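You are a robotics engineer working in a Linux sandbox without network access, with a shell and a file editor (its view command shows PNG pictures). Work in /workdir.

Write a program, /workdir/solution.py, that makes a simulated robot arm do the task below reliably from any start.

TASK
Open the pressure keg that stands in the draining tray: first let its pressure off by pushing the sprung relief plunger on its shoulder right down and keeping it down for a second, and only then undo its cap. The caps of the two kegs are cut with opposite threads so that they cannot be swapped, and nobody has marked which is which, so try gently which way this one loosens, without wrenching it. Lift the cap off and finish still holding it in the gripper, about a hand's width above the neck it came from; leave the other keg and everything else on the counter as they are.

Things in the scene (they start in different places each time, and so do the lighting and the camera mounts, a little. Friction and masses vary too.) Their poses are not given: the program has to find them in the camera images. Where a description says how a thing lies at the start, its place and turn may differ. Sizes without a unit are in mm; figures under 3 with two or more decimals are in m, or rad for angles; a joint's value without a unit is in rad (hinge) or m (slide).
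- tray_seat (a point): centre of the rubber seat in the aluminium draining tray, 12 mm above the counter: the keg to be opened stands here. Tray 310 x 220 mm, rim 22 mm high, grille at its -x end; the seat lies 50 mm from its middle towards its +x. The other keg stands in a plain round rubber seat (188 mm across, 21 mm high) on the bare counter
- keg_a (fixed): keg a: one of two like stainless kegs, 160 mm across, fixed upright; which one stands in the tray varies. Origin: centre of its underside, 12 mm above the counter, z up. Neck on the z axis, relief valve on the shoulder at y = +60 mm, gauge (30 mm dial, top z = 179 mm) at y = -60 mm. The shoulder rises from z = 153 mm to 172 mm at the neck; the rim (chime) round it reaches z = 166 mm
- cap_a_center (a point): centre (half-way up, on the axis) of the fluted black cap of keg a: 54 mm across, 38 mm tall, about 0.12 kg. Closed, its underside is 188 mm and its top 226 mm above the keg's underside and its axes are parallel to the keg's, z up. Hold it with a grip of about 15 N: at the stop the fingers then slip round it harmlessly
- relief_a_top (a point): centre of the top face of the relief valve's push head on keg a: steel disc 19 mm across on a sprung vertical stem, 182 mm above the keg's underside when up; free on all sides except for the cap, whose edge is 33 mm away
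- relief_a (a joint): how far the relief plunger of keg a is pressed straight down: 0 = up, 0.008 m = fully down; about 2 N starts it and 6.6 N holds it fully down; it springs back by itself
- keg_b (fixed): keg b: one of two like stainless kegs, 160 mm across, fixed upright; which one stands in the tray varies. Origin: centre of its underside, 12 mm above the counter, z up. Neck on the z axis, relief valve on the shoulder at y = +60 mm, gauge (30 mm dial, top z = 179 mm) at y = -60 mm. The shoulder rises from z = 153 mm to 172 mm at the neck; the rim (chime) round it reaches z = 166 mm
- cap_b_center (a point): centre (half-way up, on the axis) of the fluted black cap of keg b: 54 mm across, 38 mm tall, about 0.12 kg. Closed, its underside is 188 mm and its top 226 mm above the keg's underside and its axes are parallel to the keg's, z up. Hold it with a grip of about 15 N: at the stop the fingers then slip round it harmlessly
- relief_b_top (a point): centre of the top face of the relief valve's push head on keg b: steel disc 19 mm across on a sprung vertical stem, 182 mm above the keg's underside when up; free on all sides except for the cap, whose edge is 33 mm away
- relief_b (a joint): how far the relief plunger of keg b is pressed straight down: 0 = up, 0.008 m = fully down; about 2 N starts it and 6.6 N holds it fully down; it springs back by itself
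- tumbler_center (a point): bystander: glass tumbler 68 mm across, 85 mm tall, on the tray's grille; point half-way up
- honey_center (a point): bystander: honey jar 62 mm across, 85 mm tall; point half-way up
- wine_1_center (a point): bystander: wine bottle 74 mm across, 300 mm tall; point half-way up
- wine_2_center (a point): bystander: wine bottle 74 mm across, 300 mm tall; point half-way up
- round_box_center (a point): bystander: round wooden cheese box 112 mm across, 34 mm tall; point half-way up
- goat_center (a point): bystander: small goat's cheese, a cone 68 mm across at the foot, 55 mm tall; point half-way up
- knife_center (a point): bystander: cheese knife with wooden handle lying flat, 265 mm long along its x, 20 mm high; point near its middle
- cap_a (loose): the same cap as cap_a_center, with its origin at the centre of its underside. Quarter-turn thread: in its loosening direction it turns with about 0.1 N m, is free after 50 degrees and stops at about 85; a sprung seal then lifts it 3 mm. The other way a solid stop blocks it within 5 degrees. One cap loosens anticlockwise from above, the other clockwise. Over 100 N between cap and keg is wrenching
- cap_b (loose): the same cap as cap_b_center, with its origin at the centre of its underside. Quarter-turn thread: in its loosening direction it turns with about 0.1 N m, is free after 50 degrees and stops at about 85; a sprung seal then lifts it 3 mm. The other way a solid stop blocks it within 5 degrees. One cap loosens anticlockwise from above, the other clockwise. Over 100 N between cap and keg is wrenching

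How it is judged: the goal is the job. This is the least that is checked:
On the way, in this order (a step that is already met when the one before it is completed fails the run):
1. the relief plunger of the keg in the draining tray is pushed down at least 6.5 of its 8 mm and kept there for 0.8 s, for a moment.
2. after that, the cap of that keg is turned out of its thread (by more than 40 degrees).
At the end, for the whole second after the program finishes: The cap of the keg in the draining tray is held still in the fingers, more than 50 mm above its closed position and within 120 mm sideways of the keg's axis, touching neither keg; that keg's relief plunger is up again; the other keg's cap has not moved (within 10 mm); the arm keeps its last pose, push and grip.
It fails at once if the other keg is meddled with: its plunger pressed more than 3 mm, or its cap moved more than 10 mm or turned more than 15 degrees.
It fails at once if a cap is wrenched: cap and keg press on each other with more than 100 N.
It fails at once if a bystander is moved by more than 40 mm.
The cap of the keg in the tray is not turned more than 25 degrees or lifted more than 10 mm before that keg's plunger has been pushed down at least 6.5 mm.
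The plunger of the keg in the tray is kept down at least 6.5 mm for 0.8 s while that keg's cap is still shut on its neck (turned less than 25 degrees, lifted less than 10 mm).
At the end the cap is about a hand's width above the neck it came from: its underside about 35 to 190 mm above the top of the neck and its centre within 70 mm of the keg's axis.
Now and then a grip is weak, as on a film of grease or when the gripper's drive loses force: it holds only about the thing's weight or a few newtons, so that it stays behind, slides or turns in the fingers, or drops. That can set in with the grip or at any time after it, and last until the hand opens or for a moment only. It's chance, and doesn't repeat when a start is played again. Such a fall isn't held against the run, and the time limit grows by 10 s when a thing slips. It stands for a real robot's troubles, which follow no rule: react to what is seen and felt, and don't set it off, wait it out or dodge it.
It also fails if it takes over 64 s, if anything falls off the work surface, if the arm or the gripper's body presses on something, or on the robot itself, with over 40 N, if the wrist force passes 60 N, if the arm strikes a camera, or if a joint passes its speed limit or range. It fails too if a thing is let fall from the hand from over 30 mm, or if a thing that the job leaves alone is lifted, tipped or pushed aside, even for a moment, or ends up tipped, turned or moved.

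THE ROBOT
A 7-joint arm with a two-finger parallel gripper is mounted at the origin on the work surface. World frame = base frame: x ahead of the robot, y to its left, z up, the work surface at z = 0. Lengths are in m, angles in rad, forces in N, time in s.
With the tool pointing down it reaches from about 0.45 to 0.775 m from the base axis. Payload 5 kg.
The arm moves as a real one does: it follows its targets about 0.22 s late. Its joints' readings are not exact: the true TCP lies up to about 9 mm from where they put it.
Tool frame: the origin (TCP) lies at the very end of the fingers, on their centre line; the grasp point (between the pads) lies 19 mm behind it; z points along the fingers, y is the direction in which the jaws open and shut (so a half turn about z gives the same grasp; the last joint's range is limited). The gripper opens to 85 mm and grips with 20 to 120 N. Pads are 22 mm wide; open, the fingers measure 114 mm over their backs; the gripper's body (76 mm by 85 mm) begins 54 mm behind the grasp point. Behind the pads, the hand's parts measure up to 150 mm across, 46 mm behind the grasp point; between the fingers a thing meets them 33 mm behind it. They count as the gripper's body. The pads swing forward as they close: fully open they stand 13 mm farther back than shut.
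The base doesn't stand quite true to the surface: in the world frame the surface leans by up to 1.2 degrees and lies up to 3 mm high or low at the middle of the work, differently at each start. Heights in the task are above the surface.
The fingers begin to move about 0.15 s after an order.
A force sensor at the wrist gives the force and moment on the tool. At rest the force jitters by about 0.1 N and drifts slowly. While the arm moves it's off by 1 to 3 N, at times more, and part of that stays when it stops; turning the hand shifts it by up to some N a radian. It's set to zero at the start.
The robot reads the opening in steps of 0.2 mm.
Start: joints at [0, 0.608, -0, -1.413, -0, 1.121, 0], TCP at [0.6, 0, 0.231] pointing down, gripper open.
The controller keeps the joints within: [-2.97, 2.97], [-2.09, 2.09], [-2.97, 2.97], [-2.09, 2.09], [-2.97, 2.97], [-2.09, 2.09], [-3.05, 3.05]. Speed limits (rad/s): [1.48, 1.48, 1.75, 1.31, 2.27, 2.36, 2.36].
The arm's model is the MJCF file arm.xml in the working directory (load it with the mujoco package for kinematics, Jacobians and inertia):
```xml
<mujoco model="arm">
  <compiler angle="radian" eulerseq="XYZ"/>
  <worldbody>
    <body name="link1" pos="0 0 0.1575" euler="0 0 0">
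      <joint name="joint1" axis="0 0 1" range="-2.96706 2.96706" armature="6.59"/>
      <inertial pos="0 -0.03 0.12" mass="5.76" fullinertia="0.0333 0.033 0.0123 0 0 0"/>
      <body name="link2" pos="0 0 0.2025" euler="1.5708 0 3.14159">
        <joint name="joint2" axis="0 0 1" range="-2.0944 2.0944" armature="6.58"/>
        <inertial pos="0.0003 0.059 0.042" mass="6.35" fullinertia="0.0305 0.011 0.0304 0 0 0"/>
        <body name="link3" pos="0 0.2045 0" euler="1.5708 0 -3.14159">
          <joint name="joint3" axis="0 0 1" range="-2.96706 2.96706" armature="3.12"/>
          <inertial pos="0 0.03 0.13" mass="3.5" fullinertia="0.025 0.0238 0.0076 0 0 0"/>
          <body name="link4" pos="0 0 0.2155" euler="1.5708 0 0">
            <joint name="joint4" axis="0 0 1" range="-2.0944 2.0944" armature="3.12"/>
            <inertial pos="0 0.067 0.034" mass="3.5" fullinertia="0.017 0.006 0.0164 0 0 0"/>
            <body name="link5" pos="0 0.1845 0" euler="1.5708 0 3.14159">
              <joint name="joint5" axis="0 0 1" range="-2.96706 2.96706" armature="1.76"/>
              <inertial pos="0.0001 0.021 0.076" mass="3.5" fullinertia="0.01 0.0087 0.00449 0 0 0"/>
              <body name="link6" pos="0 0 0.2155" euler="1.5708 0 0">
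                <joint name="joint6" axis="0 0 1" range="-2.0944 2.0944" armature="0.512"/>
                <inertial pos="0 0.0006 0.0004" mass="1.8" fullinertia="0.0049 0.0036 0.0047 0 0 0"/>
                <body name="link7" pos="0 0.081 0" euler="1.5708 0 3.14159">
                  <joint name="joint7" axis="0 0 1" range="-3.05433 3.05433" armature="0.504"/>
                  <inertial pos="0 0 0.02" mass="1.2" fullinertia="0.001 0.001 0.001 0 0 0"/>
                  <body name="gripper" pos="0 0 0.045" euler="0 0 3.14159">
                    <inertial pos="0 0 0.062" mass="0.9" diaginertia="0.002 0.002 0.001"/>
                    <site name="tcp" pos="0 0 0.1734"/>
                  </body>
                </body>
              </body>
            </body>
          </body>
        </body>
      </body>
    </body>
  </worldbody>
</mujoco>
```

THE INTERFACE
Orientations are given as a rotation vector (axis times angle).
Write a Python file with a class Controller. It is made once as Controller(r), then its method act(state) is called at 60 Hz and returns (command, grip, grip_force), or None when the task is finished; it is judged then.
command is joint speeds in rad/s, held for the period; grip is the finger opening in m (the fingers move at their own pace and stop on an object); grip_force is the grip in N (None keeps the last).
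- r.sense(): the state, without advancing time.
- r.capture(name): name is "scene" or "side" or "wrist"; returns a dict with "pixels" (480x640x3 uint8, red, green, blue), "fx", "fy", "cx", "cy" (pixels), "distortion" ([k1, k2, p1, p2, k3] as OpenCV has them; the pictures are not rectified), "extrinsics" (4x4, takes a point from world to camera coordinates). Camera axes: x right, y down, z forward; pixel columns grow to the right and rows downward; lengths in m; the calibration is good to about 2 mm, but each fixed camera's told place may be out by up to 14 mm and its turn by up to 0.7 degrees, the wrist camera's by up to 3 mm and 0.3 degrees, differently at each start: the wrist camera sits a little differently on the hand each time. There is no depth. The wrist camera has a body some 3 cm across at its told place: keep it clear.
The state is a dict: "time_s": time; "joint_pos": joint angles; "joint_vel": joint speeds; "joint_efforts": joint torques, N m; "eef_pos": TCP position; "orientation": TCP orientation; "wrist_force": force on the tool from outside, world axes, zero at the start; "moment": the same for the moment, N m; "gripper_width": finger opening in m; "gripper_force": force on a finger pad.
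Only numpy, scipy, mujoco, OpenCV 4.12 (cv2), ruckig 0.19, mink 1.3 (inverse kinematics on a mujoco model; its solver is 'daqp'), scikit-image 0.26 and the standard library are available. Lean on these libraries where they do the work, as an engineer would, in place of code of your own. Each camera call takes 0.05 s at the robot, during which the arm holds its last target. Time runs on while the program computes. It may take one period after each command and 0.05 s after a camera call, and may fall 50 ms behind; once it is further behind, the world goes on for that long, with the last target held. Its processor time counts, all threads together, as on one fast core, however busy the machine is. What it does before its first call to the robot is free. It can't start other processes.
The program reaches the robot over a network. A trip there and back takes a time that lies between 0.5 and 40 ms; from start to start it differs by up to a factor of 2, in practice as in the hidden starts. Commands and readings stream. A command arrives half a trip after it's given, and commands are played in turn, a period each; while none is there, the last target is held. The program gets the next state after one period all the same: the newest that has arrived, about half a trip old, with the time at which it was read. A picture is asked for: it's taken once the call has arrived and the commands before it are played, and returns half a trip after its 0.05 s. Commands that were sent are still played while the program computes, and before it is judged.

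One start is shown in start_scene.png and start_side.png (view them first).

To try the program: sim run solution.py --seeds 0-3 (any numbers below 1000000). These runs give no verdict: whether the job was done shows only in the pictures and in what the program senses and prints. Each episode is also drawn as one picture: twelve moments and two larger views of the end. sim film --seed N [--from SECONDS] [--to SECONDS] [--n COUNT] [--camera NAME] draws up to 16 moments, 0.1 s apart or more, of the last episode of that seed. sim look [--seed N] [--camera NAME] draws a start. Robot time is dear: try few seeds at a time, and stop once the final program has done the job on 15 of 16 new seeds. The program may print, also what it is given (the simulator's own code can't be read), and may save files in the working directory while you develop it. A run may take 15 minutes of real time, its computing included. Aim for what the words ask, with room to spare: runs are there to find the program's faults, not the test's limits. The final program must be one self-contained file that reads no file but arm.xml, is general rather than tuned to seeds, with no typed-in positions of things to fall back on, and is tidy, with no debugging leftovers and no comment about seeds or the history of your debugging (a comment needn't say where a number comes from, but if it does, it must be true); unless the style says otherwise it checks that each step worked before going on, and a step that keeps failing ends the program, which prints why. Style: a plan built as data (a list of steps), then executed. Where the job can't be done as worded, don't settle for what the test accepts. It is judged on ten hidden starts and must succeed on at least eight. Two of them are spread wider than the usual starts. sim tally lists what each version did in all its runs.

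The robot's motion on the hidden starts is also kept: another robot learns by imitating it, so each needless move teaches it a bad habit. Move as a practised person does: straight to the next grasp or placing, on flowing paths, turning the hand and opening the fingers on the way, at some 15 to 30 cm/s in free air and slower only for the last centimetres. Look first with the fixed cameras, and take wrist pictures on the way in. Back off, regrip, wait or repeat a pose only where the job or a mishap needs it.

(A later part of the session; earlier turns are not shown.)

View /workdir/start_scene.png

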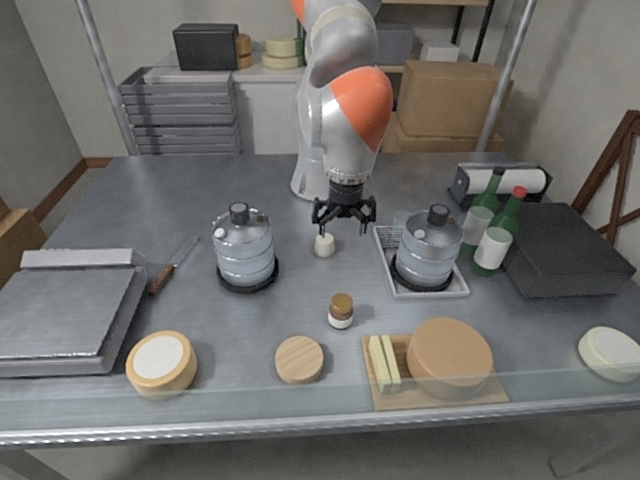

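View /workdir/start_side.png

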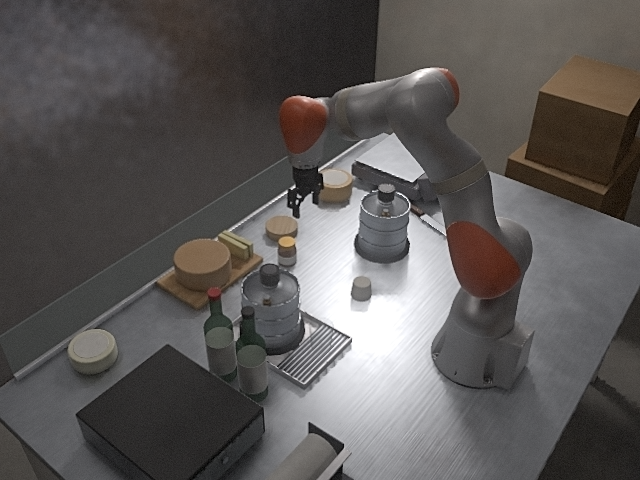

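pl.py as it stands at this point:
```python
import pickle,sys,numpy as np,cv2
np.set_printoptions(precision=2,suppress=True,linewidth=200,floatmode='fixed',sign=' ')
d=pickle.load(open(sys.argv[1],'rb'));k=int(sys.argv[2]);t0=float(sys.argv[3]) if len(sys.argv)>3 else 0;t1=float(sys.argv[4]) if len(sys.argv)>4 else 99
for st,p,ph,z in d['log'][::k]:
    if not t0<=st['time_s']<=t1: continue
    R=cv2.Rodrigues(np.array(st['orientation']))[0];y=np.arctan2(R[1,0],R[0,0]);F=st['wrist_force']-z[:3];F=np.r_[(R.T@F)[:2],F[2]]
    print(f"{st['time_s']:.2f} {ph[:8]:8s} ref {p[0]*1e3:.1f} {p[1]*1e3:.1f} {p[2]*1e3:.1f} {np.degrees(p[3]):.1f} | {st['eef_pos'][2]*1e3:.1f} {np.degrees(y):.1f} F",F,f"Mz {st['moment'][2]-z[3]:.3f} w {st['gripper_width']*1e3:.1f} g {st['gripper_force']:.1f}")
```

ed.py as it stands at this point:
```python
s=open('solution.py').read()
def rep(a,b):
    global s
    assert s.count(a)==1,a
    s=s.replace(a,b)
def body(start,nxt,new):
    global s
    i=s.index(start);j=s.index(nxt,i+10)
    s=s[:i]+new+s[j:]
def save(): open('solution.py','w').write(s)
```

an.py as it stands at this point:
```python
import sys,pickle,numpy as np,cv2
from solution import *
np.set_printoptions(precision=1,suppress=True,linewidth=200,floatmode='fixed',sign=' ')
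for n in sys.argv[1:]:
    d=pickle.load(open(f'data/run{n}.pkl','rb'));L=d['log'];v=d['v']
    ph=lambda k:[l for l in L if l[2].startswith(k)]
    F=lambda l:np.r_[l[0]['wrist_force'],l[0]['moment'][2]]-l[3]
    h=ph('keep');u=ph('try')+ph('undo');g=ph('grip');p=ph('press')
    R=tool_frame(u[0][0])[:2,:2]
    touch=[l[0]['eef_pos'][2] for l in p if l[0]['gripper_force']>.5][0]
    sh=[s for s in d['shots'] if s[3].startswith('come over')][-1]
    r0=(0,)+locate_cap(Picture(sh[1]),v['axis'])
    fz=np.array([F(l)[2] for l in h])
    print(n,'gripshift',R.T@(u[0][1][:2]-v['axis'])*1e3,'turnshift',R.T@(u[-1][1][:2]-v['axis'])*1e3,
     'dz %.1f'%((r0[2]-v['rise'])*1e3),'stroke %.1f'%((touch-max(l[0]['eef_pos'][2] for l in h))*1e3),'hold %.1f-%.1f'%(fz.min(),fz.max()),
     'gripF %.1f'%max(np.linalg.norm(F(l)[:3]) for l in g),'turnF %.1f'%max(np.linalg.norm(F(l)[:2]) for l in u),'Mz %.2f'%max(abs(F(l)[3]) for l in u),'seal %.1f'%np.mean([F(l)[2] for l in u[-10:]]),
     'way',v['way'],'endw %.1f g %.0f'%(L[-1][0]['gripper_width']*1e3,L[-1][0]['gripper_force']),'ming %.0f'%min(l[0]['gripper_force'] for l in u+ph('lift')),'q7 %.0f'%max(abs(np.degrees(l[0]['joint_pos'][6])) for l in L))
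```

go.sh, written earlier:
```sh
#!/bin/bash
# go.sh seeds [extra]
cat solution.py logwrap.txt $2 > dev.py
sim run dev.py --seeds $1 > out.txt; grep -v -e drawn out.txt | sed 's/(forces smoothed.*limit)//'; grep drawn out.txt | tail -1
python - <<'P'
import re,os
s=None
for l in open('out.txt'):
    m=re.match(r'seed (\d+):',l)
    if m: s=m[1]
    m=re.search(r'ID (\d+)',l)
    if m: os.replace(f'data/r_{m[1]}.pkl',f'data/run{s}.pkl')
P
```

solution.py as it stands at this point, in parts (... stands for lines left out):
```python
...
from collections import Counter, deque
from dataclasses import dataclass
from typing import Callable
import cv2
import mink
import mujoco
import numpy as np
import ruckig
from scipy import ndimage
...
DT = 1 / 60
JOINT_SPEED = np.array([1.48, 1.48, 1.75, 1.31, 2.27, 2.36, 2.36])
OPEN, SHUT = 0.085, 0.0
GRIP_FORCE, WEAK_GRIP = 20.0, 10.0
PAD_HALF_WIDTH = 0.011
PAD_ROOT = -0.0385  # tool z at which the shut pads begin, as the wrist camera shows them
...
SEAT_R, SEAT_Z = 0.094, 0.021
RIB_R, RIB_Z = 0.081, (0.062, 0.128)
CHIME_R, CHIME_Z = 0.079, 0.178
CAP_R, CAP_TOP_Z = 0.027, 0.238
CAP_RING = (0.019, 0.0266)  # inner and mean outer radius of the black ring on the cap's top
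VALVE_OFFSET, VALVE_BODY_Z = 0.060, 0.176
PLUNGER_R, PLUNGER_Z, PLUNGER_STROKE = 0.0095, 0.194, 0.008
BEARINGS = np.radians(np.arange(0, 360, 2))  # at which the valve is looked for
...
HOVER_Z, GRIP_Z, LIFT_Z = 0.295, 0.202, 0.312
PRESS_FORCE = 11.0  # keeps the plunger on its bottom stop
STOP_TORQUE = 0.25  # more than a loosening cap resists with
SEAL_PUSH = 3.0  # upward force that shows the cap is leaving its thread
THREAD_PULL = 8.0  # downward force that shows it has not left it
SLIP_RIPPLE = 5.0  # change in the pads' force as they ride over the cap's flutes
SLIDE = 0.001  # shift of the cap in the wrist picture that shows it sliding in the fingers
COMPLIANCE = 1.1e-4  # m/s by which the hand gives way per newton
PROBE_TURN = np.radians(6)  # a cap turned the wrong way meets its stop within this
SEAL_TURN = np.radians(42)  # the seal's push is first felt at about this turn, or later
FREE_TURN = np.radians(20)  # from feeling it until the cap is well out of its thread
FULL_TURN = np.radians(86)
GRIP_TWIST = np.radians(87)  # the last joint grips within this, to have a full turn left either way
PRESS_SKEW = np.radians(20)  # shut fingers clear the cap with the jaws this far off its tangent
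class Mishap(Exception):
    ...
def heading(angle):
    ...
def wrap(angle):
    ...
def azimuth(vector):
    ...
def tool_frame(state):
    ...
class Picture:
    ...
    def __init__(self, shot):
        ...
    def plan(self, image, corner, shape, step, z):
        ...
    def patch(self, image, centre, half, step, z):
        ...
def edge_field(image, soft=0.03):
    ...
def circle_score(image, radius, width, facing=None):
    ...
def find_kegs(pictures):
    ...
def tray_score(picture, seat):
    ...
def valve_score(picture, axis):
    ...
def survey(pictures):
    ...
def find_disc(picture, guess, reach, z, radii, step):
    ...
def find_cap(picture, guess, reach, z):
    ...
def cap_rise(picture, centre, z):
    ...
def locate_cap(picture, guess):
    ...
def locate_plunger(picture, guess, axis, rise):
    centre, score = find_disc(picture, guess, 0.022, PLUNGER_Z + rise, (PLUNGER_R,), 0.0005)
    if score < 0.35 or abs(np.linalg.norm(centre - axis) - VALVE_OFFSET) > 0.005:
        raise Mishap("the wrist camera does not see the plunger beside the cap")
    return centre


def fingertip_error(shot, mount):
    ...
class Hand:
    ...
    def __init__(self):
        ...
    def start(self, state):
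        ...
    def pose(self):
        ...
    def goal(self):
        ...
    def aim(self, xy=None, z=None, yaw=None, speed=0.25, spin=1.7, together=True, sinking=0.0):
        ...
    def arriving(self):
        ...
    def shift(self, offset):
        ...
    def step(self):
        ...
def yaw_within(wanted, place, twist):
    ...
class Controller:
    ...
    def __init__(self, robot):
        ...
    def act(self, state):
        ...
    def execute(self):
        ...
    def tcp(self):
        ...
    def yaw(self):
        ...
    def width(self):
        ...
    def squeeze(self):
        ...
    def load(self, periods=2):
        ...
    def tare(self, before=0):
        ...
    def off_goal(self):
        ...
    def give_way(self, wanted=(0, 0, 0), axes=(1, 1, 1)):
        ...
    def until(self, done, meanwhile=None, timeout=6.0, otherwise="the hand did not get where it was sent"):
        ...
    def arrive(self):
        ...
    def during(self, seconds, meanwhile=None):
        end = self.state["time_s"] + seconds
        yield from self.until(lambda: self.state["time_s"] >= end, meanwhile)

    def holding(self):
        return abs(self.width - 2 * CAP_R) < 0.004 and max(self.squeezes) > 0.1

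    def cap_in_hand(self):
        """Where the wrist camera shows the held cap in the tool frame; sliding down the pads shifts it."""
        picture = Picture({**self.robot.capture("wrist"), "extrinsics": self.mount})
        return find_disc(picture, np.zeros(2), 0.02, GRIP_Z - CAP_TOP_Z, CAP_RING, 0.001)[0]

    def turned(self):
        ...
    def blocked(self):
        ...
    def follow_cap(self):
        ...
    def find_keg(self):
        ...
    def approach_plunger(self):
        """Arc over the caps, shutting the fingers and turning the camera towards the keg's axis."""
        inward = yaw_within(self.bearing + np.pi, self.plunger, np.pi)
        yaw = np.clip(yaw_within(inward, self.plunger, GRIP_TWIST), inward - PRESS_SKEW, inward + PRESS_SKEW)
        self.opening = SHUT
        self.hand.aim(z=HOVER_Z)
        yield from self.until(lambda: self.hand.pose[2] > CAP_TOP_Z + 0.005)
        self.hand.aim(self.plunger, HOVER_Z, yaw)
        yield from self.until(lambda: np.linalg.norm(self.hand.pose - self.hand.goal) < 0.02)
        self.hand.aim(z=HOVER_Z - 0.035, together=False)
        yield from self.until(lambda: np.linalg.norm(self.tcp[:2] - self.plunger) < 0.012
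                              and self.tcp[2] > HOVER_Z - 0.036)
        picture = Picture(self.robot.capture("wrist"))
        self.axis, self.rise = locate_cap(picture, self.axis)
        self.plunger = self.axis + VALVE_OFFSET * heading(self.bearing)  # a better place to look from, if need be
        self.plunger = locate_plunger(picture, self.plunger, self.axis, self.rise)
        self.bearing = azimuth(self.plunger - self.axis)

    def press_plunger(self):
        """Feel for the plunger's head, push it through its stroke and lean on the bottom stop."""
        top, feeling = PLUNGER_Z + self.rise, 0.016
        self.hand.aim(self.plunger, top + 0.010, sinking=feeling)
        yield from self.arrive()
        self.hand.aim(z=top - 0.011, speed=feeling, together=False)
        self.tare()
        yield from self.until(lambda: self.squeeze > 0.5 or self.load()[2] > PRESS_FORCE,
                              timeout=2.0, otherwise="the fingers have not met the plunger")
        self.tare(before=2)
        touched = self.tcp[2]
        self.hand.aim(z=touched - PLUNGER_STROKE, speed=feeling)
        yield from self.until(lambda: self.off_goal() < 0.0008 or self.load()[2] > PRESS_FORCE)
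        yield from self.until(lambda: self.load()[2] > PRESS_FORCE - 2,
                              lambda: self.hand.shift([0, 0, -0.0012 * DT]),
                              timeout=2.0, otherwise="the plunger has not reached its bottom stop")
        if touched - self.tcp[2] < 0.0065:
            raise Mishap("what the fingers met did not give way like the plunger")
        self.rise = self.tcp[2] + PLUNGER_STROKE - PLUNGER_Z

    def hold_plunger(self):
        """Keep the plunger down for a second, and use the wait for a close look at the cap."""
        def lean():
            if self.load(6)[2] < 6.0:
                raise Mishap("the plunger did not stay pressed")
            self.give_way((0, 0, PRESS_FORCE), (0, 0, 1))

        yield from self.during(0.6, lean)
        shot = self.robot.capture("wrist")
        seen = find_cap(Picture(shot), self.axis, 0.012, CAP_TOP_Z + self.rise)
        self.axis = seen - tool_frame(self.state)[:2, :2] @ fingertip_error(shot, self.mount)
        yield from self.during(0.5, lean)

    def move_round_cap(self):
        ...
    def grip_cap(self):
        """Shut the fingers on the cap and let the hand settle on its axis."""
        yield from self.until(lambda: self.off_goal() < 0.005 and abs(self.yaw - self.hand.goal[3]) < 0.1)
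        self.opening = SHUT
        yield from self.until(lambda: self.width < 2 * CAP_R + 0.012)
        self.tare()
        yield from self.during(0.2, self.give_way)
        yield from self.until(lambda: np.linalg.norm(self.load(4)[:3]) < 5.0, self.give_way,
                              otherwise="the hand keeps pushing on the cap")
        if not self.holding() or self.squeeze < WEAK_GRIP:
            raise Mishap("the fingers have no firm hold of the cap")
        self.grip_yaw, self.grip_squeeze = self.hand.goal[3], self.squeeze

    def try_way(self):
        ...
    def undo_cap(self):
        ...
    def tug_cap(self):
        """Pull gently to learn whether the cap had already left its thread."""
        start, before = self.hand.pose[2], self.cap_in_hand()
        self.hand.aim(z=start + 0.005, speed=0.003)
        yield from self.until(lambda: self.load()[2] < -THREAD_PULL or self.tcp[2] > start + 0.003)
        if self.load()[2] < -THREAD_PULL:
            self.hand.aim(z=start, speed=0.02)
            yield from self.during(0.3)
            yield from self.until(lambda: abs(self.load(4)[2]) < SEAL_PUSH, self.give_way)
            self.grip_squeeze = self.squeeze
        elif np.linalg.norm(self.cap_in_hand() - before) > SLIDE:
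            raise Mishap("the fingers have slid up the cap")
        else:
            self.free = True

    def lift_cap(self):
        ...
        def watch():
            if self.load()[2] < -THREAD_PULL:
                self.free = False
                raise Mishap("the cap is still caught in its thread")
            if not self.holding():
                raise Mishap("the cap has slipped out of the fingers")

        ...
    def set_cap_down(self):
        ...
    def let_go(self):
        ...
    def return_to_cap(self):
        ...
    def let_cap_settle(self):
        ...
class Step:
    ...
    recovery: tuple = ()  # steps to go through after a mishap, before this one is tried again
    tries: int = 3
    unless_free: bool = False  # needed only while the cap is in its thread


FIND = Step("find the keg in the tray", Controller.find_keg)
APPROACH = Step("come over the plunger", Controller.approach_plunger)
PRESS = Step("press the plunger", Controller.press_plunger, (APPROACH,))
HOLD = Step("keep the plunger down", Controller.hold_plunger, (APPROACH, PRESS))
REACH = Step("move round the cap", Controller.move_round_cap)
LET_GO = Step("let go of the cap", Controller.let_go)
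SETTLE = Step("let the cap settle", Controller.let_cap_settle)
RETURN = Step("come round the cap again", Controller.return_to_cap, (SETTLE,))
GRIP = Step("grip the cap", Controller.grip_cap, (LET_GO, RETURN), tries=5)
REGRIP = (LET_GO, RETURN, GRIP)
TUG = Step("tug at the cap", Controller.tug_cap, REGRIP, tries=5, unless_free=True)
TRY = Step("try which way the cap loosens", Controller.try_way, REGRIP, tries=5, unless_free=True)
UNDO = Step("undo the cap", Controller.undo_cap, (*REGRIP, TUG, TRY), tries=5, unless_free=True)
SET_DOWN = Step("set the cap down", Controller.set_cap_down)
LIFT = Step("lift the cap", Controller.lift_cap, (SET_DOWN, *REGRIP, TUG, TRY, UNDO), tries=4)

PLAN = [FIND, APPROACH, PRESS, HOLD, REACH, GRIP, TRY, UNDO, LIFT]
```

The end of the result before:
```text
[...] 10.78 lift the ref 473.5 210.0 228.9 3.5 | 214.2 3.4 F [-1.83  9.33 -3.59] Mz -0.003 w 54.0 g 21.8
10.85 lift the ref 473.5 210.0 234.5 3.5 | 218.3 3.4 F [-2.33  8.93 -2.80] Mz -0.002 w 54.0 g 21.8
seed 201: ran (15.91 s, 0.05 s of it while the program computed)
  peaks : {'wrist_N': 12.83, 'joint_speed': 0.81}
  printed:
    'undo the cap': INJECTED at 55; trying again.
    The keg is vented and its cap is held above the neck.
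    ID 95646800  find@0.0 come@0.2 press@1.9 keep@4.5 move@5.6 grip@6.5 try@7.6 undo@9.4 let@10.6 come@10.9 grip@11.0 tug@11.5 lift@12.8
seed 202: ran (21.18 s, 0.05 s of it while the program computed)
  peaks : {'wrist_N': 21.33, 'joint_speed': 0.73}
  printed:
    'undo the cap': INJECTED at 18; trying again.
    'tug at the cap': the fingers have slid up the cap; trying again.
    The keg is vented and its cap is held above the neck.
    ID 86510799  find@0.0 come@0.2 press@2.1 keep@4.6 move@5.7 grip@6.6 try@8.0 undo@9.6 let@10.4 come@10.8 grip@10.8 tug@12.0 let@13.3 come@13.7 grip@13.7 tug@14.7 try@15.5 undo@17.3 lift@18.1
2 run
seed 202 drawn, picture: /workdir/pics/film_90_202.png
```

```bash
cd /workdir; python pl.py data/run202.pkl 9 11.7 18.6 | cut -c1-125; python - <<'E'
import ed
from ed import rep
rep('''            if self.load()[2] < -THREAD_PULL:
                self.free = False''','''            if self.load()[2] < -2 * THREAD_PULL:  # at this speed the neck's drag alone is some newtons
                self.free = False''')
ed.save()
E
sim run solution.py --seeds 300-307 | sed 's/(forces smoothed.*limit)//'
```

```text
11.76 grip the ref 476.7 225.5 207.3 -61.7 | 207.3 -62.0 F [-0.61  0.37 -0.04] Mz -0.001 w 58.5 g 0.0
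11.91 grip the ref 476.6 225.5 207.3 -61.7 | 207.4 -61.8 F [-0.30  2.62  5.18] Mz -0.027 w 53.8 g 23.3
12.11 tug at t ref 476.6 225.5 207.6 -61.7 | 207.3 -61.7 F [-0.49  0.98 -0.70] Mz 0.023 w 54.0 g 4.3
12.26 tug at t ref 476.6 225.5 208.0 -61.7 | 207.4 -61.7 F [-0.55  1.04 -0.58] Mz 0.019 w 54.0 g 3.2
12.41 tug at t ref 476.6 225.5 208.5 -61.7 | 207.8 -61.7 F [-0.50  0.77 -0.63] Mz 0.011 w 54.0 g 3.2
12.56 tug at t ref 476.6 225.5 208.9 -61.7 | 208.2 -61.7 F [-0.13  0.54 -0.48] Mz 0.014 w 54.0 g 3.1
12.71 tug at t ref 476.6 225.5 209.4 -61.7 | 208.7 -61.7 F [-0.37  0.40 -0.47] Mz 0.023 w 54.0 g 3.1
12.86 tug at t ref 476.6 225.5 209.8 -61.7 | 209.1 -61.7 F [-0.43  0.49 -0.58] Mz 0.022 w 54.0 g 3.1
13.01 tug at t ref 476.6 225.5 210.3 -61.7 | 209.6 -61.7 F [-0.65  0.67 -0.63] Mz 0.015 w 54.0 g 3.0
13.16 tug at t ref 476.6 225.5 210.7 -61.7 | 210.0 -61.7 F [-0.57  0.69 -0.66] Mz 0.013 w 54.0 g 3.0
13.36 let go o ref 476.6 225.5 211.1 -61.7 | 210.6 -61.7 F [-0.51  0.68 -0.53] Mz 0.011 w 54.0 g 2.9
13.51 let go o ref 476.6 225.5 210.4 -61.7 | 210.9 -61.7 F [-0.36  0.06 -0.06] Mz -0.009 w 55.5 g 0.0
13.66 come rou ref 476.6 225.5 210.4 -61.7 | 210.6 -61.7 F [-0.45 -0.02 -0.43] Mz -0.005 w 76.2 g 0.0
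13.86 grip the ref 476.7 225.5 207.9 -61.7 | 210.4 -61.7 F [-0.28 -0.23 -0.12] Mz 0.002 w 84.9 g 0.0
14.01 grip the ref 476.7 225.5 207.3 -61.7 | 209.0 -61.7 F [-0.29  0.03 -0.60] Mz -0.003 w 68.2 g 0.0
14.16 grip the ref 476.7 225.5 207.3 -61.7 | 208.1 -61.7 F [-0.29  4.84 16.06] Mz 0.009 w 53.6 g 23.6
14.31 grip the ref 476.6 225.4 207.7 -61.7 | 208.0 -61.7 F [-0.39  6.31 20.79] Mz 0.003 w 53.6 g 24.1
14.46 grip the ref 476.5 225.4 208.0 -61.7 | 208.1 -61.7 F [-0.34  4.89 16.15] Mz 0.001 w 53.6 g 23.7
14.61 grip the ref 476.4 225.4 208.2 -61.7 | 208.1 -61.7 F [-0.11  2.07  8.99] Mz -0.000 w 53.6 g 22.9
14.81 tug at t ref 476.4 225.4 208.3 -61.7 | 208.3 -61.7 F [ 0.02 -0.47  2.30] Mz -0.006 w 53.6 g 22.3
14.96 tug at t ref 476.4 225.4 208.8 -61.7 | 208.3 -61.7 F [ 0.30 -1.96 -1.49] Mz -0.010 w 53.6 g 21.9
15.11 tug at t ref 476.4 225.4 209.2 -61.7 | 208.5 -61.7 F [ 0.19 -4.07 -9.48] Mz -0.000 w 53.6 g 22.9
15.26 tug at t ref 476.4 225.4 208.3 -61.7 | 208.5 -61.7 F [  0.28  -5.71 -14.60] Mz -0.005 w 53.6 g 24.0
15.41 tug at t ref 476.4 225.4 208.3 -61.7 | 208.4 -61.7 F [ 0.18 -3.71 -5.18] Mz -0.002 w 53.6 g 24.8
15.56 try whic ref 476.5 225.4 208.2 -61.8 | 208.3 -61.7 F [ 0.18 -2.33 -1.20] Mz 0.007 w 53.6 g 25.2
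15.71 try whic ref 476.5 225.4 208.2 -62.4 | 208.3 -61.8 F [ 0.16 -1.02  0.79] Mz 0.031 w 53.6 g 25.4
15.86 try whic ref 476.5 225.4 208.2 -63.0 | 208.3 -62.2 F [-0.15 -0.97  1.41] Mz 0.035 w 53.6 g 25.5
16.01 try whic ref 476.5 225.4 208.2 -63.6 | 208.3 -62.7 F [ 0.17 -0.18  1.89] Mz 0.032 w 53.6 g 25.5
16.16 try whic ref 476.5 225.4 208.2 -64.2 | 208.3 -63.3 F [-0.04 -0.19  1.77] Mz 0.034 w 53.6 g 25.5
16.31 try whic ref 476.5 225.4 208.3 -64.8 | 208.3 -63.9 F [-0.10 -0.37  1.60] Mz 0.037 w 53.6 g 25.5
16.46 try whic ref 476.5 225.4 208.3 -65.4 | 208.3 -64.5 F [ 0.24 -0.33  1.38] Mz 0.045 w 53.6 g 25.5
16.61 try whic ref 476.5 225.4 208.3 -66.0 | 208.3 -65.1 F [ 0.19 -0.01  0.95] Mz 0.039 w 53.6 g 25.5
16.76 try whic ref 476.5 225.4 208.3 -66.6 | 208.3 -65.7 F [-0.39 -0.12  0.78] Mz 0.035 w 53.6 g 25.5
16.91 try whic ref 476.5 225.4 208.3 -67.2 | 208.3 -66.3 F [ 0.01 -0.42  0.61] Mz 0.036 w 53.6 g 25.5
17.06 try whic ref 476.5 225.4 208.3 -67.8 | 208.3 -66.9 F [-0.14 -0.09  0.55] Mz 0.037 w 53.6 g 25.5
17.21 try whic ref 476.5 225.4 208.3 -68.4 | 208.3 -67.5 F [ 0.24 -0.43  0.50] Mz 0.041 w 53.6 g 25.5
17.36 undo the ref 476.6 225.4 208.3 -69.9 | 208.3 -68.1 F [ 0.51 -0.14  0.60] Mz 0.036 w 53.6 g 25.5
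17.51 undo the ref 476.6 225.4 208.3 -76.6 | 208.4 -69.5 F [ 0.30 -0.50  0.95] Mz 0.047 w 53.6 g 25.5
17.66 undo the ref 476.6 225.4 208.3 -84.4 | 208.4 -74.1 F [ 0.29 -0.69  2.29] Mz 0.031 w 53.6 g 25.5
17.81 undo the ref 476.6 225.4 208.4 -92.0 | 208.5 -80.8 F [ 0.75  0.12  4.58] Mz 0.025 w 53.6 g 25.8
17.96 undo the ref 476.6 225.4 208.4 -96.1 | 208.5 -88.2 F [ 0.58 -0.79  5.10] Mz 0.022 w 53.6 g 25.8
18.11 lift the ref 476.6 225.4 208.4 -96.2 | 208.6 -93.4 F [ 0.31 -0.13  5.37] Mz 0.020 w 53.6 g 25.8
18.26 lift the ref 476.6 225.4 212.7 -96.2 | 208.7 -95.4 F [-0.23 -0.13  4.03] Mz 0.017 w 53.6 g 25.8
18.41 lift the ref 476.6 225.4 223.0 -96.2 | 211.4 -96.0 F [-0.94 -0.03  0.57] Mz 0.013 w 53.6 g 25.4
18.56 lift the ref 476.6 225.4 234.1 -96.2 | 218.8 -96.1 F [-0.73  0.11 -1.31] Mz 0.006 w 53.6 g 25.2
seed 300: ran (13.59 s, 0.06 s of it while the program computed)
  peaks : {'wrist_N': 14.3, 'joint_speed': 0.38}
  printed:
    The keg is vented and its cap is held above the neck.
seed 301: ran (13.13 s, 0.06 s of it while the program computed)
  peaks : {'wrist_N': 15.01, 'joint_speed': 0.66}
  printed:
    The keg is vented and its cap is held above the neck.
seed 302: ran (18.37 s, 0.07 s of it while the program computed)
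  peaks : {'wrist_N': 15.44, 'joint_speed': 0.47}
  printed:
    'try which way the cap loosens': the fingers are slipping on the cap; trying again.
    'undo the cap': the fingers are slipping on the cap; trying again.
    The keg is vented and its cap is held above the neck.
seed 303: ran (13.25 s, 0.06 s of it while the program computed)
  peaks : {'wrist_N': 12.91, 'joint_speed': 0.57}
  printed:
    The keg is vented and its cap is held above the neck.
seed 304: ran (14.07 s, 0.05 s of it while the program computed)
  peaks : {'wrist_N': 13.41, 'joint_speed': 0.85}
  printed:
    'come over the plunger': the wrist camera does not see the plunger beside the cap; trying again.
    The keg is vented and its cap is held above the neck.
seed 305: ran (13.3 s, 0.06 s of it while the program computed)
  peaks : {'wrist_N': 14.7, 'joint_speed': 0.67}
  printed:
    The keg is vented and its cap is held above the neck.
seed 306: ran (13.42 s, 0.05 s of it while the program computed)
  peaks : {'wrist_N': 13.78, 'joint_speed': 0.62}
  printed:
    The keg is vented and its cap is held above the neck.
seed 307: ran (13.76 s)
  peaks : {'wrist_N': 13.45, 'joint_speed': 0.45}
  printed:
    The keg is vented and its cap is held above the neck.
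seed 300 drawn, picture: /workdir/pics/film_98_300.png
seed 301 drawn, picture: /workdir/pics/film_98_301.png
seed 302 drawn, picture: /workdir/pics/film_98_302.png
seed 303 drawn, picture: /workdir/pics/film_98_303.png
seed 304 drawn, picture: /workdir/pics/film_98_304.png
seed 305 drawn, picture: /workdir/pics/film_98_305.png
seed 306 drawn, picture: /workdir/pics/film_98_306.png
seed 307 drawn, picture: /workdir/pics/film_98_307.png
8 run
```

```bash
cd /workdir; ./go.sh 304; python - <<'E'
import pickle,numpy as np,cv2
from solution import *
d=pickle.load(open('data/run304.pkl','rb'));v=d['v']
ax0,b=survey([Picture(s[1]) for s in d['shots'][:2]]);print(ax0,np.degrees(b),v['axis'],np.degrees(v['bearing']),v['rise'])
S=[s for s in d['shots'] if s[3].startswith('come over')]
for s in S:
    p=Picture(s[1]);ax,r=locate_cap(p,ax0);c,sc=find_disc(p,ax+.06*heading(b),.022,PLUNGER_Z+r,(PLUNGER_R,),.0005);print(ax,r,c,sc,np.linalg.norm(c-ax),s[2]['eef_pos'])
cv2.imwrite('pics/a.png',np.hstack([s[1]['pixels'][...,::-1] for s in S]))
E
```

View /workdir/pics/a.png

```text
seed 304: ran (14.22 s, 0.05 s of it while the program computed)
  peaks : {'wrist_N': 13.41, 'joint_speed': 0.85}
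  printed:
    'come over the plunger': the wrist camera does not see the plunger beside the cap; trying again.
    The keg is vented and its cap is held above the neck.
    ID 98312082  find@0.0 come@0.2 press@2.3 keep@4.7 move@5.8 grip@6.6 try@7.9 undo@9.4 lift@11.1
1 run
seed 304 drawn, picture: /workdir/pics/film_99_304.png
[0.532  0.1635] 59.99999999999999 [0.53118736 0.1851755 ] 58.94868505386988 0.009266386025046008
[0.53311317 0.18128427] 0.0072844041525910305 [0.56477038 0.23356703] 0.34183889627456665 0.06112008958836172 [0.56591897 0.20416619 0.29487072]
[0.53271932 0.18152655] 0.00685962649324757 [0.56421674 0.23402611] 0.601547360420227 0.061223283503592615 [0.56311473 0.22214942 0.27418085]
```

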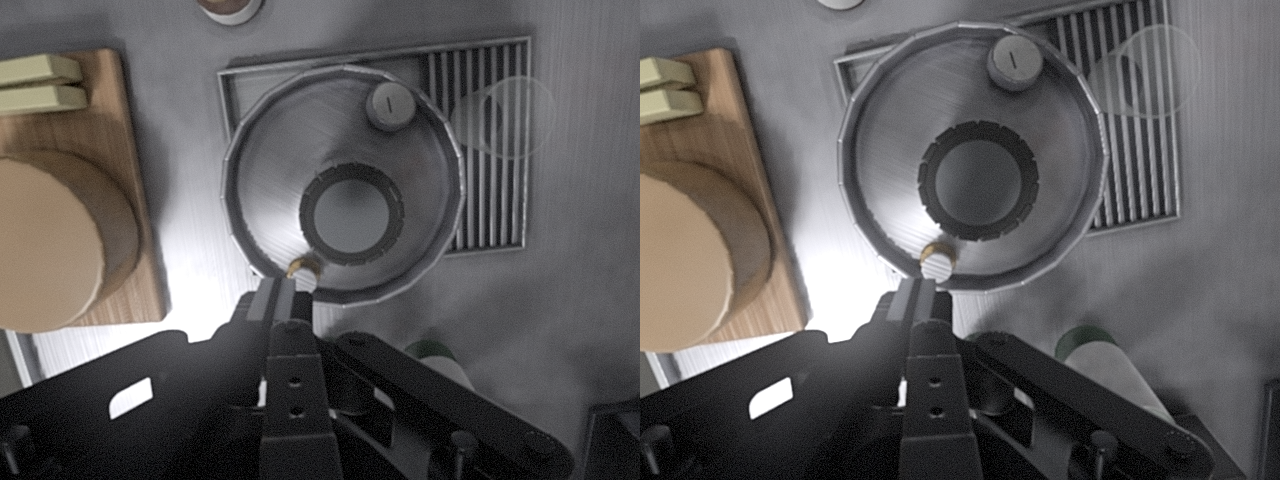

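```bash
cd /workdir; python - <<'E'
import ed
from ed import rep,body
body('''        yield from self.until(lambda: np.linalg.norm(self.tcp[:2] - self.plunger) < 0.012''','    def press_plunger','''        yield from self.until(lambda: np.linalg.norm(self.tcp[:2] - self.plunger) < 0.009
                              and self.tcp[2] > HOVER_Z - 0.036)

    def sight_plunger(self):
        """Place the cap and the plunger exactly, from a wrist picture taken on the way down."""
        shot = self.robot.capture("wrist")
        picture, error = Picture(shot), self.camera_error(shot)
        cap, self.rise = locate_cap(picture, self.axis)
        self.axis = cap - error
        plunger = locate_plunger(picture, cap + VALVE_OFFSET * heading(self.bearing), cap, self.rise)
        self.plunger, self.bearing = plunger - error, azimuth(plunger - cap)
        yield

    def sidestep(self):
        """Move a little beyond the plunger, so that the fingers do not hide it."""
        self.hand.aim(self.axis + (VALVE_OFFSET + 0.008) * heading(self.bearing), together=False)
        yield from self.until(lambda: np.linalg.norm(self.tcp[:2] - self.hand.goal[:2]) < 0.005)

''')
rep('''        self.axis = seen - tool_frame(self.state)[:2, :2] @ fingertip_error(shot, self.mount)''','''        self.axis = seen - self.camera_error(shot)''')
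rep('''    def cap_in_hand(self):''','''    def camera_error(self, shot):
        return tool_frame(self.state)[:2, :2] @ fingertip_error(shot, self.mount)

    def cap_in_hand(self):''')
rep('score < 0.35 or','score < 0.3 or')
rep('''        yield from self.until(lambda: self.off_goal() < 0.005 and abs(self.yaw - self.hand.goal[3]) < 0.1)
''','''        yield from self.until(lambda: np.allclose(self.hand.pose, self.hand.goal, rtol=0, atol=0.0005)
                              and self.off_goal() < 0.005 and abs(self.yaw - self.hand.goal[3]) < 0.1)
''')
rep('''PRESS = Step("press the plunger", Controller.press_plunger, (APPROACH,))''','''SIDESTEP = Step("move for a better view", Controller.sidestep)
SIGHT = Step("sight the plunger", Controller.sight_plunger, (SIDESTEP,))
PRESS = Step("press the plunger", Controller.press_plunger, (APPROACH, SIGHT))''')
rep('(APPROACH, PRESS))','(APPROACH, SIGHT, PRESS))')
rep('[FIND, APPROACH, PRESS','[FIND, APPROACH, SIGHT, PRESS')
ed.save()
E
sed -i "s/startswith('come over')/startswith('sight')/" an.py
cat > side.txt <<'E'
_lp=locate_plunger
N=[]
def locate_plunger(*a):
    N.append(1)
    if len(N)==1: raise Mishap('INJECTED')
    return _lp(*a)
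E
./go.sh 304 side.txt; python an.py 304;  sim run solution.py --seeds 400-407 | sed 's/(forces smoothed.*limit)//'
```

```text
seed 304: stopped at 13.17 s: the program stopped with an error, or used up its computing time (13.17 s, 0.05 s of it while the program computed)
  peaks : {'wrist_N': 13.49, 'joint_speed': 0.85}
  printed:
    Traceback (most recent call last):
      File "/workdir/dev.py", line 672, in act
        pickle.dump(dict(shots=s.shots,log=s.log,v={k:getattr(s,k,None) for k in('axis','rise','plunger','bearing','camera_error','mount','way')}),open(f'data/r_{n}.pkl','wb'))
        ~~~~~~~~~~~^^^^^^^^^^^^^^^^^^^^^^^^^^^^^^^^^^^^^^^^^^^^^^^^^^^^^^^^^^^^^^^^^^^^^^^^^^^^^^^^^^^^^^^^^^^^^^^^^^^^^^^^^^^^^^^^^^^^^^^^^^^^^^^^^^^^^^^^^^^^^^^^^^^^^^^^^^^^^
    _pickle.PicklingError: Can't pickle <class '__main__.Robot'>: attribute lookup Robot on __main__ failed
    'sight the plunger': INJECTED; trying again.
    The keg is vented and its cap is held above the neck.
    ID 98312082  find@0.0 come@0.2 move@1.9 sight@2.6 press@2.7 keep@4.9 move@6.0 grip@6.9 try@8.1 undo@9.7 lift@11.4
1 run
seed 304 drawn, picture: /workdir/pics/film_100_304.png
seed 400: ran (13.74 s, 0.06 s of it while the program computed)
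  peaks : {'wrist_N': 14.53, 'joint_speed': 0.4}
  printed:
    The keg is vented and its cap is held above the neck.
seed 401: ran (13.38 s, 0.05 s of it while the program computed)
  peaks : {'wrist_N': 13.37, 'joint_speed': 0.67}
  printed:
    The keg is vented and its cap is held above the neck.
seed 402: ran (13.6 s, 0.06 s of it while the program computed)
  peaks : {'wrist_N': 12.66, 'joint_speed': 0.54}
  printed:
    The keg is vented and its cap is held above the neck.
seed 403: ran (13.58 s, 0.06 s of it while the program computed)
  peaks : {'wrist_N': 13.47, 'joint_speed': 0.4}
  printed:
    The keg is vented and its cap is held above the neck.
seed 404: ran (13.74 s, 0.05 s of it while the program computed)
  peaks : {'wrist_N': 12.39, 'joint_speed': 0.61}
  printed:
    The keg is vented and its cap is held above the neck.
seed 405: ran (13.44 s, 0.05 s of it while the program computed)
  peaks : {'wrist_N': 13.15, 'joint_speed': 0.65}
  printed:
    The keg is vented and its cap is held above the neck.
seed 406: ran (13.1 s, 0.06 s of it while the program computed)
  peaks : {'wrist_N': 14.67, 'joint_speed': 0.84}
  printed:
    The keg is vented and its cap is held above the neck.
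seed 407: ran (13.51 s, 0.06 s of it while the program computed)
  peaks : {'wrist_N': 14.47, 'joint_speed': 0.66}
  printed:
    The keg is vented and its cap is held above the neck.
seed 400 drawn, picture: /workdir/pics/film_108_400.png
seed 401 drawn, picture: /workdir/pics/film_108_401.png
seed 402 drawn, picture: /workdir/pics/film_108_402.png
seed 403 drawn, picture: /workdir/pics/film_108_403.png
seed 404 drawn, picture: /workdir/pics/film_108_404.png
seed 405 drawn, picture: /workdir/pics/film_108_405.png
seed 406 drawn, picture: /workdir/pics/film_108_406.png
seed 407 drawn, picture: /workdir/pics/film_108_407.png
8 run
Traceback (most recent call last):
  File "/workdir/an.py", line 5, in <module>
    d=pickle.load(open(f'data/run{n}.pkl','rb'));L=d['log'];v=d['v']
EOFError: Ran out of input
```

```bash
cd /workdir; sim run solution.py --seeds 408-415 | sed 's/(forces smoothed.*limit)//' | grep -v drawn; python - <<'E'
import cv2,glob,numpy as np
ims=[]
for n in range(400,416):
    im=cv2.imread(sorted(glob.glob(f'pics/film_*_{n}.png'))[-1])[675:];im=cv2.resize(im,(640,240),interpolation=cv2.INTER_AREA);cv2.putText(im,str(n),(5,40),0,.7,(0,255,255),2);ims.append(im)
ims+=[ims[0]*0]*2
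cv2.imwrite('pics/a.png',np.vstack([np.hstack(ims[i:i+3]) for i in range(0,18,3)]))
E
sim tally solution.py; awk 'length>120' solution.py; sed -n 262,335p solution.py
```

View /workdir/pics/a.png

```text
seed 408: ran (13.12 s, 0.05 s of it while the program computed)
  peaks : {'wrist_N': 13.53, 'joint_speed': 0.84}
  printed:
    The keg is vented and its cap is held above the neck.
seed 409: ran (13.61 s, 0.05 s of it while the program computed)
  peaks : {'wrist_N': 13.24, 'joint_speed': 0.56}
  printed:
    The keg is vented and its cap is held above the neck.
seed 410: ran (14.06 s, 0.05 s of it while the program computed)
  peaks : {'wrist_N': 13.17, 'joint_speed': 0.85}
  printed:
    The keg is vented and its cap is held above the neck.
seed 411: ran (13.64 s, 0.06 s of it while the program computed)
  peaks : {'wrist_N': 13.2, 'joint_speed': 0.63}
  printed:
    The keg is vented and its cap is held above the neck.
seed 412: ran (17.44 s, 0.05 s of it while the program computed)
  peaks : {'wrist_N': 16.34, 'joint_speed': 0.85}
  printed:
    'undo the cap': the fingers are slipping on the cap; trying again.
    The keg is vented and its cap is held above the neck.
seed 413: ran (14.26 s, 0.05 s of it while the program computed)
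  peaks : {'wrist_N': 12.82, 'joint_speed': 0.66}
  printed:
    The keg is vented and its cap is held above the neck.
seed 414: ran (13.2 s, 0.06 s of it while the program computed)
  peaks : {'wrist_N': 14.05, 'joint_speed': 0.76}
  printed:
    The keg is vented and its cap is held above the neck.
seed 415: ran (13.75 s, 0.05 s of it while the program computed)
  peaks : {'wrist_N': 13.67, 'joint_speed': 0.53}
  printed:
    The keg is vented and its cap is held above the neck.
8 run
versions 1-1: 46 runs
version 2, hover.py: 6 runs, on seeds 0-5; peak wrist force 2 N, highest fall 0 mm, largest shift of a thing to be left alone 0 mm
version 3, exp.py: 2 runs, on seeds 0-1; peak wrist force 47 N, highest fall 0 mm, largest shift of a thing to be left alone 0 mm
version 4, dev.py: 4 runs, on seeds 0-3; peak wrist force 14 N, highest fall 0 mm, largest shift of a thing to be left alone 0 mm
version 5, dev.py: 8 runs, on seeds 4-11; peak wrist force 36 N, highest fall 1 mm, largest shift of a thing to be left alone 0 mm
version 6, dev.py: 8 runs, on seeds 0-3,5,7,9-10; peak wrist force 14 N, highest fall 78 mm, largest shift of a thing to be left alone 0 mm
version 7, dev.py: 6 runs, on seeds 110-111,119,121,124,128; peak wrist force 15 N, highest fall 86 mm, largest shift of a thing to be left alone 0 mm
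version 8, dev.py: 8 runs, on seeds 200-207; peak wrist force 14 N, highest fall 0 mm, largest shift of a thing to be left alone 0 mm
version 9, dev.py: 2 runs, on seeds 201-202; peak wrist force 21 N, highest fall 2 mm, largest shift of a thing to be left alone 0 mm
version 10, solution.py: 8 runs, on seeds 300-307; peak wrist force 15 N, highest fall 0 mm, largest shift of a thing to be left alone 0 mm
version 11, dev.py: 1 runs, on seeds 304; peak wrist force 13 N, highest fall 0 mm, largest shift of a thing to be left alone 0 mm
version 12, dev.py: 1 runs, on seeds 304; peak wrist force 14 N, highest fall 0 mm, largest shift of a thing to be left alone 0 mm
version 13, solution.py as it stands: 16 runs, on seeds 400-415; peak wrist force 16 N, highest fall 0 mm, largest shift of a thing to be left alone 0 mm
        self.planner = ruckig.Ruckig(4, DT)
        self.move, self.next = ruckig.InputParameter(4), ruckig.OutputParameter(4)
        self.move.max_acceleration = [0.8, 0.8, 0.8, 6.0]
        self.move.max_jerk = [6.0, 6.0, 6.0, 60.0]

    def start(self, state):
        self.joints.update(np.array(state["joint_pos"]))
        self.move.current_position = [*state["eef_pos"], azimuth(tool_frame(state)[:, 0])]
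        self.move.target_position = self.move.current_position
        self.aim()

    @property
    def pose(self):
        return np.array(self.move.current_position)

    @property
    def goal(self):
        return np.array(self.move.target_position)

    def aim(self, xy=None, z=None, yaw=None, speed=0.25, spin=1.7, together=True, sinking=0.0):
        """Head for a goal (what is not given stays as it was), arriving at rest or still sinking."""
        goal = self.goal
        for part, value in ((slice(2), xy), (2, z), (3, yaw)):
            if value is not None:
                goal[part] = value
        self.move.target_position = list(goal)
        self.move.target_velocity = [0, 0, -sinking, 0]
        self.move.max_velocity = [speed, speed, speed, spin]
        self.move.synchronization = ruckig.Synchronization.Phase if together else ruckig.Synchronization.No

    @property
    def arriving(self):
        """True in the last period of a move."""
        return self.next.trajectory.duration - self.next.time < DT

    def shift(self, offset):
        """Displace the whole move, present pose and goal alike."""
        self.move.current_position = list(self.pose + [*offset, 0])
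        self.move.target_position = list(self.goal + [*offset, 0])

    def step(self):
        self.planner.update(self.move, self.next)
        self.next.pass_to_input(self.move)
        *position, yaw = self.pose
        down = mink.SO3.from_rpy_radians(np.pi, 0, yaw)
        self.reach.set_target(mink.SE3.from_rotation_and_translation(down, np.array(position)))
        speeds = mink.solve_ik(self.joints, [self.reach, self.elbow_up], DT, "daqp", damping=1e-5, limits=self.limits)
        self.joints.integrate_inplace(speeds, DT)
        return speeds


def yaw_within(wanted, place, twist):
    """The yaw nearest to `wanted` at which the last joint stays within `twist`, the hand being at `place`."""
    straight = azimuth(place)
    return straight + np.clip(wrap(wanted - straight), -twist, twist)


# ---------------------------------------------------------------------------------------- the job

class Controller:
    """Runs PLAN. Each step is a generator that yields once per control period."""

    def __init__(self, robot):
        self.robot = robot
        self.hand = Hand()
        self.opening = OPEN
        self.loads, self.no_load = deque(maxlen=10), np.zeros(4)
        self.squeezes = deque(maxlen=8)
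        self.state = None
        self.mount = None  # takes a point from the tool frame to the wrist camera's
        self.axis = self.plunger = None  # where the keg's axis and its plunger are (x, y)
        self.bearing = None  # direction from the one to the other
        self.rise = 0.0  # how much higher than nominal the arm finds the keg
        self.grip_yaw = self.grip_squeeze = None  # as they were when the cap was gripped
```

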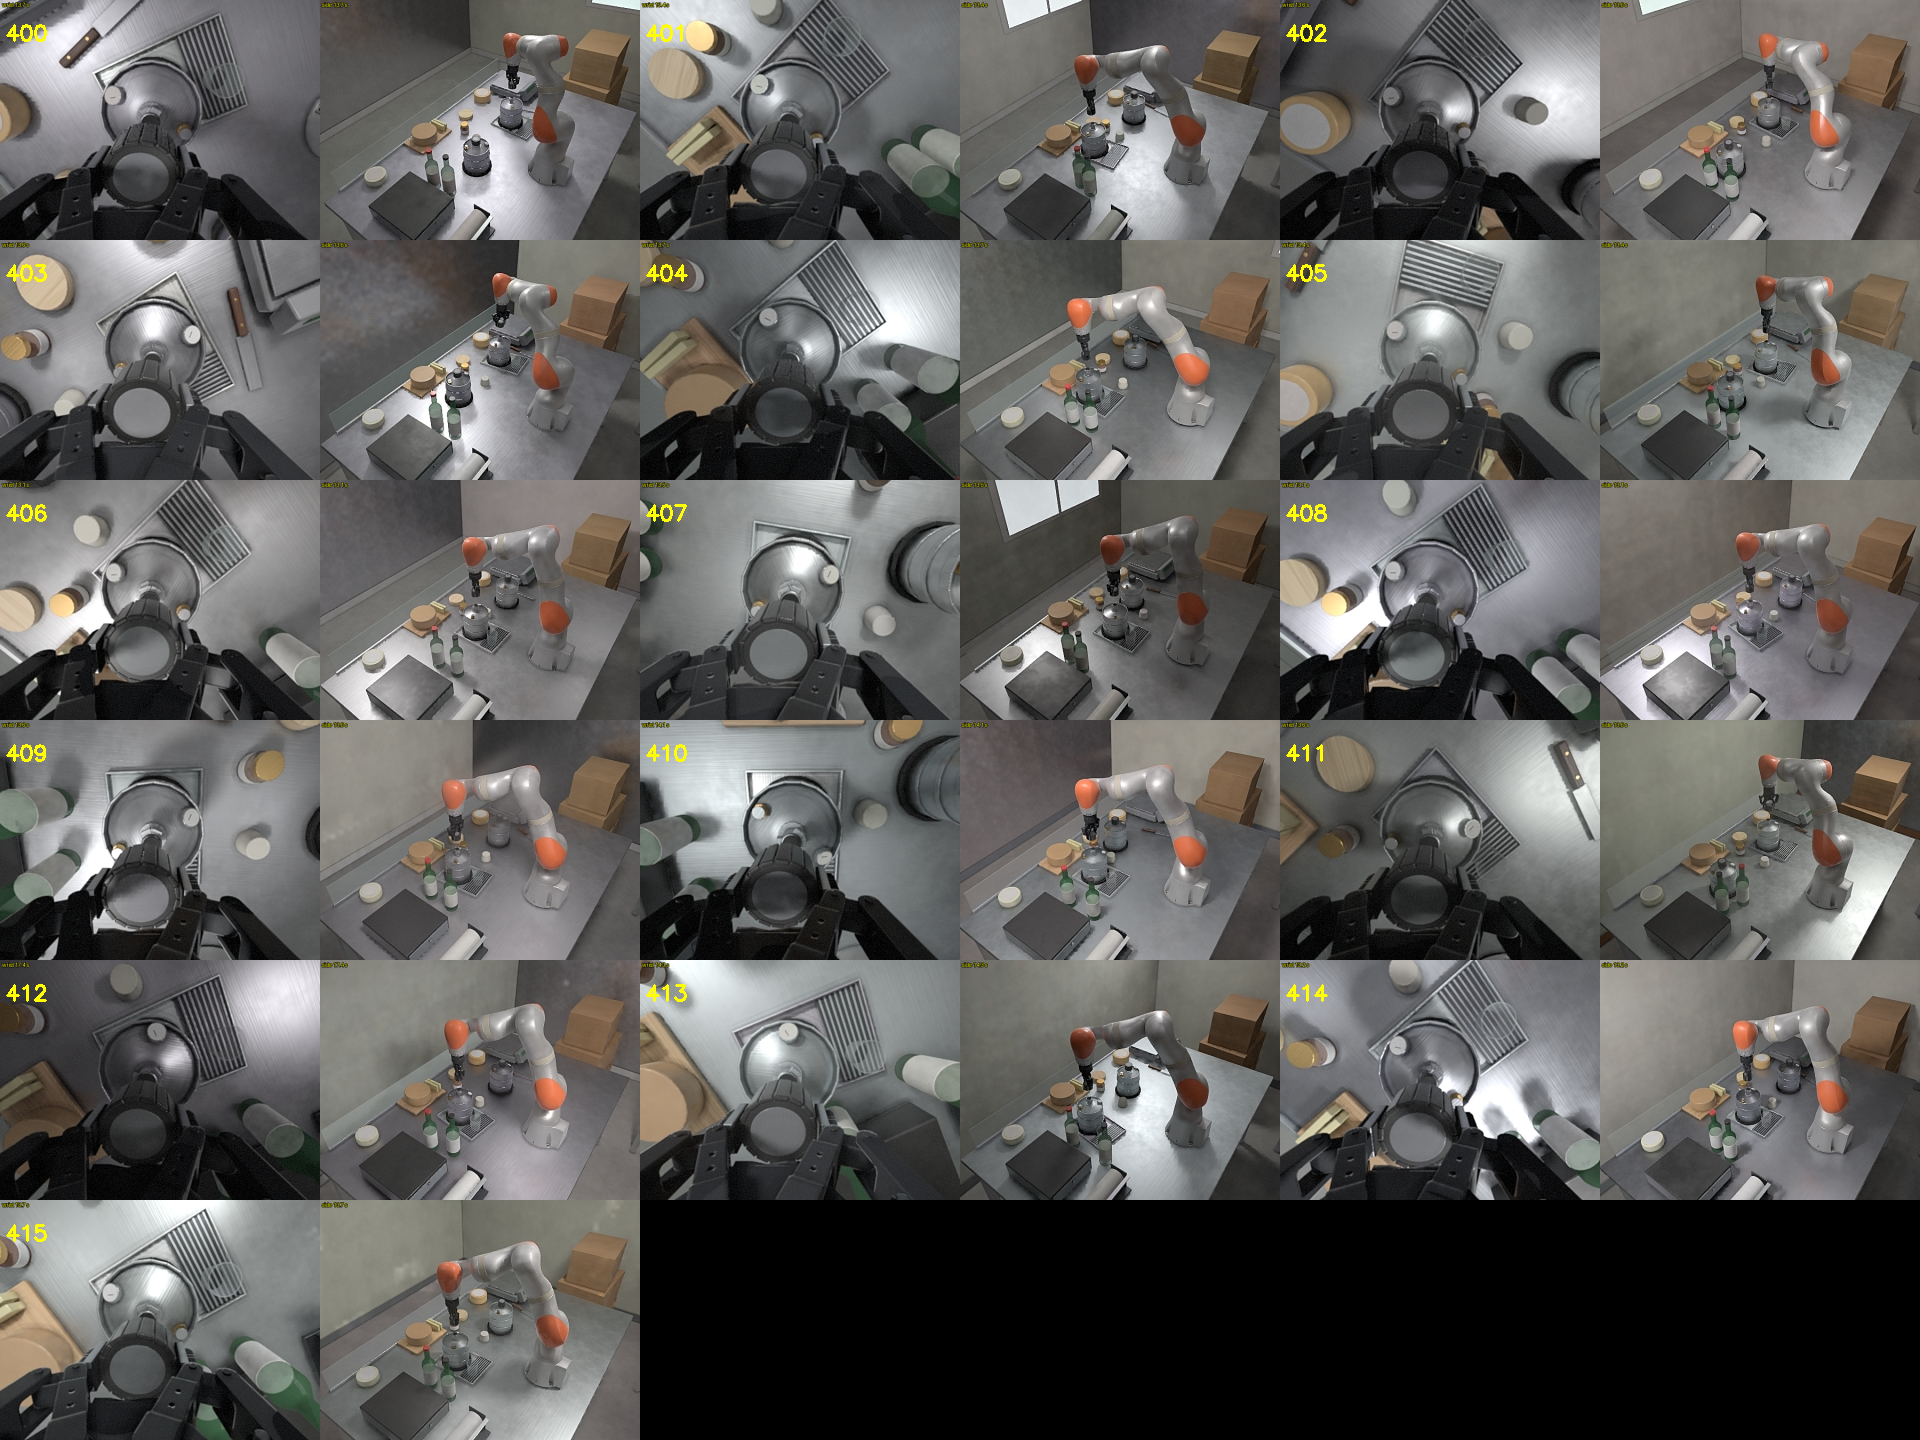

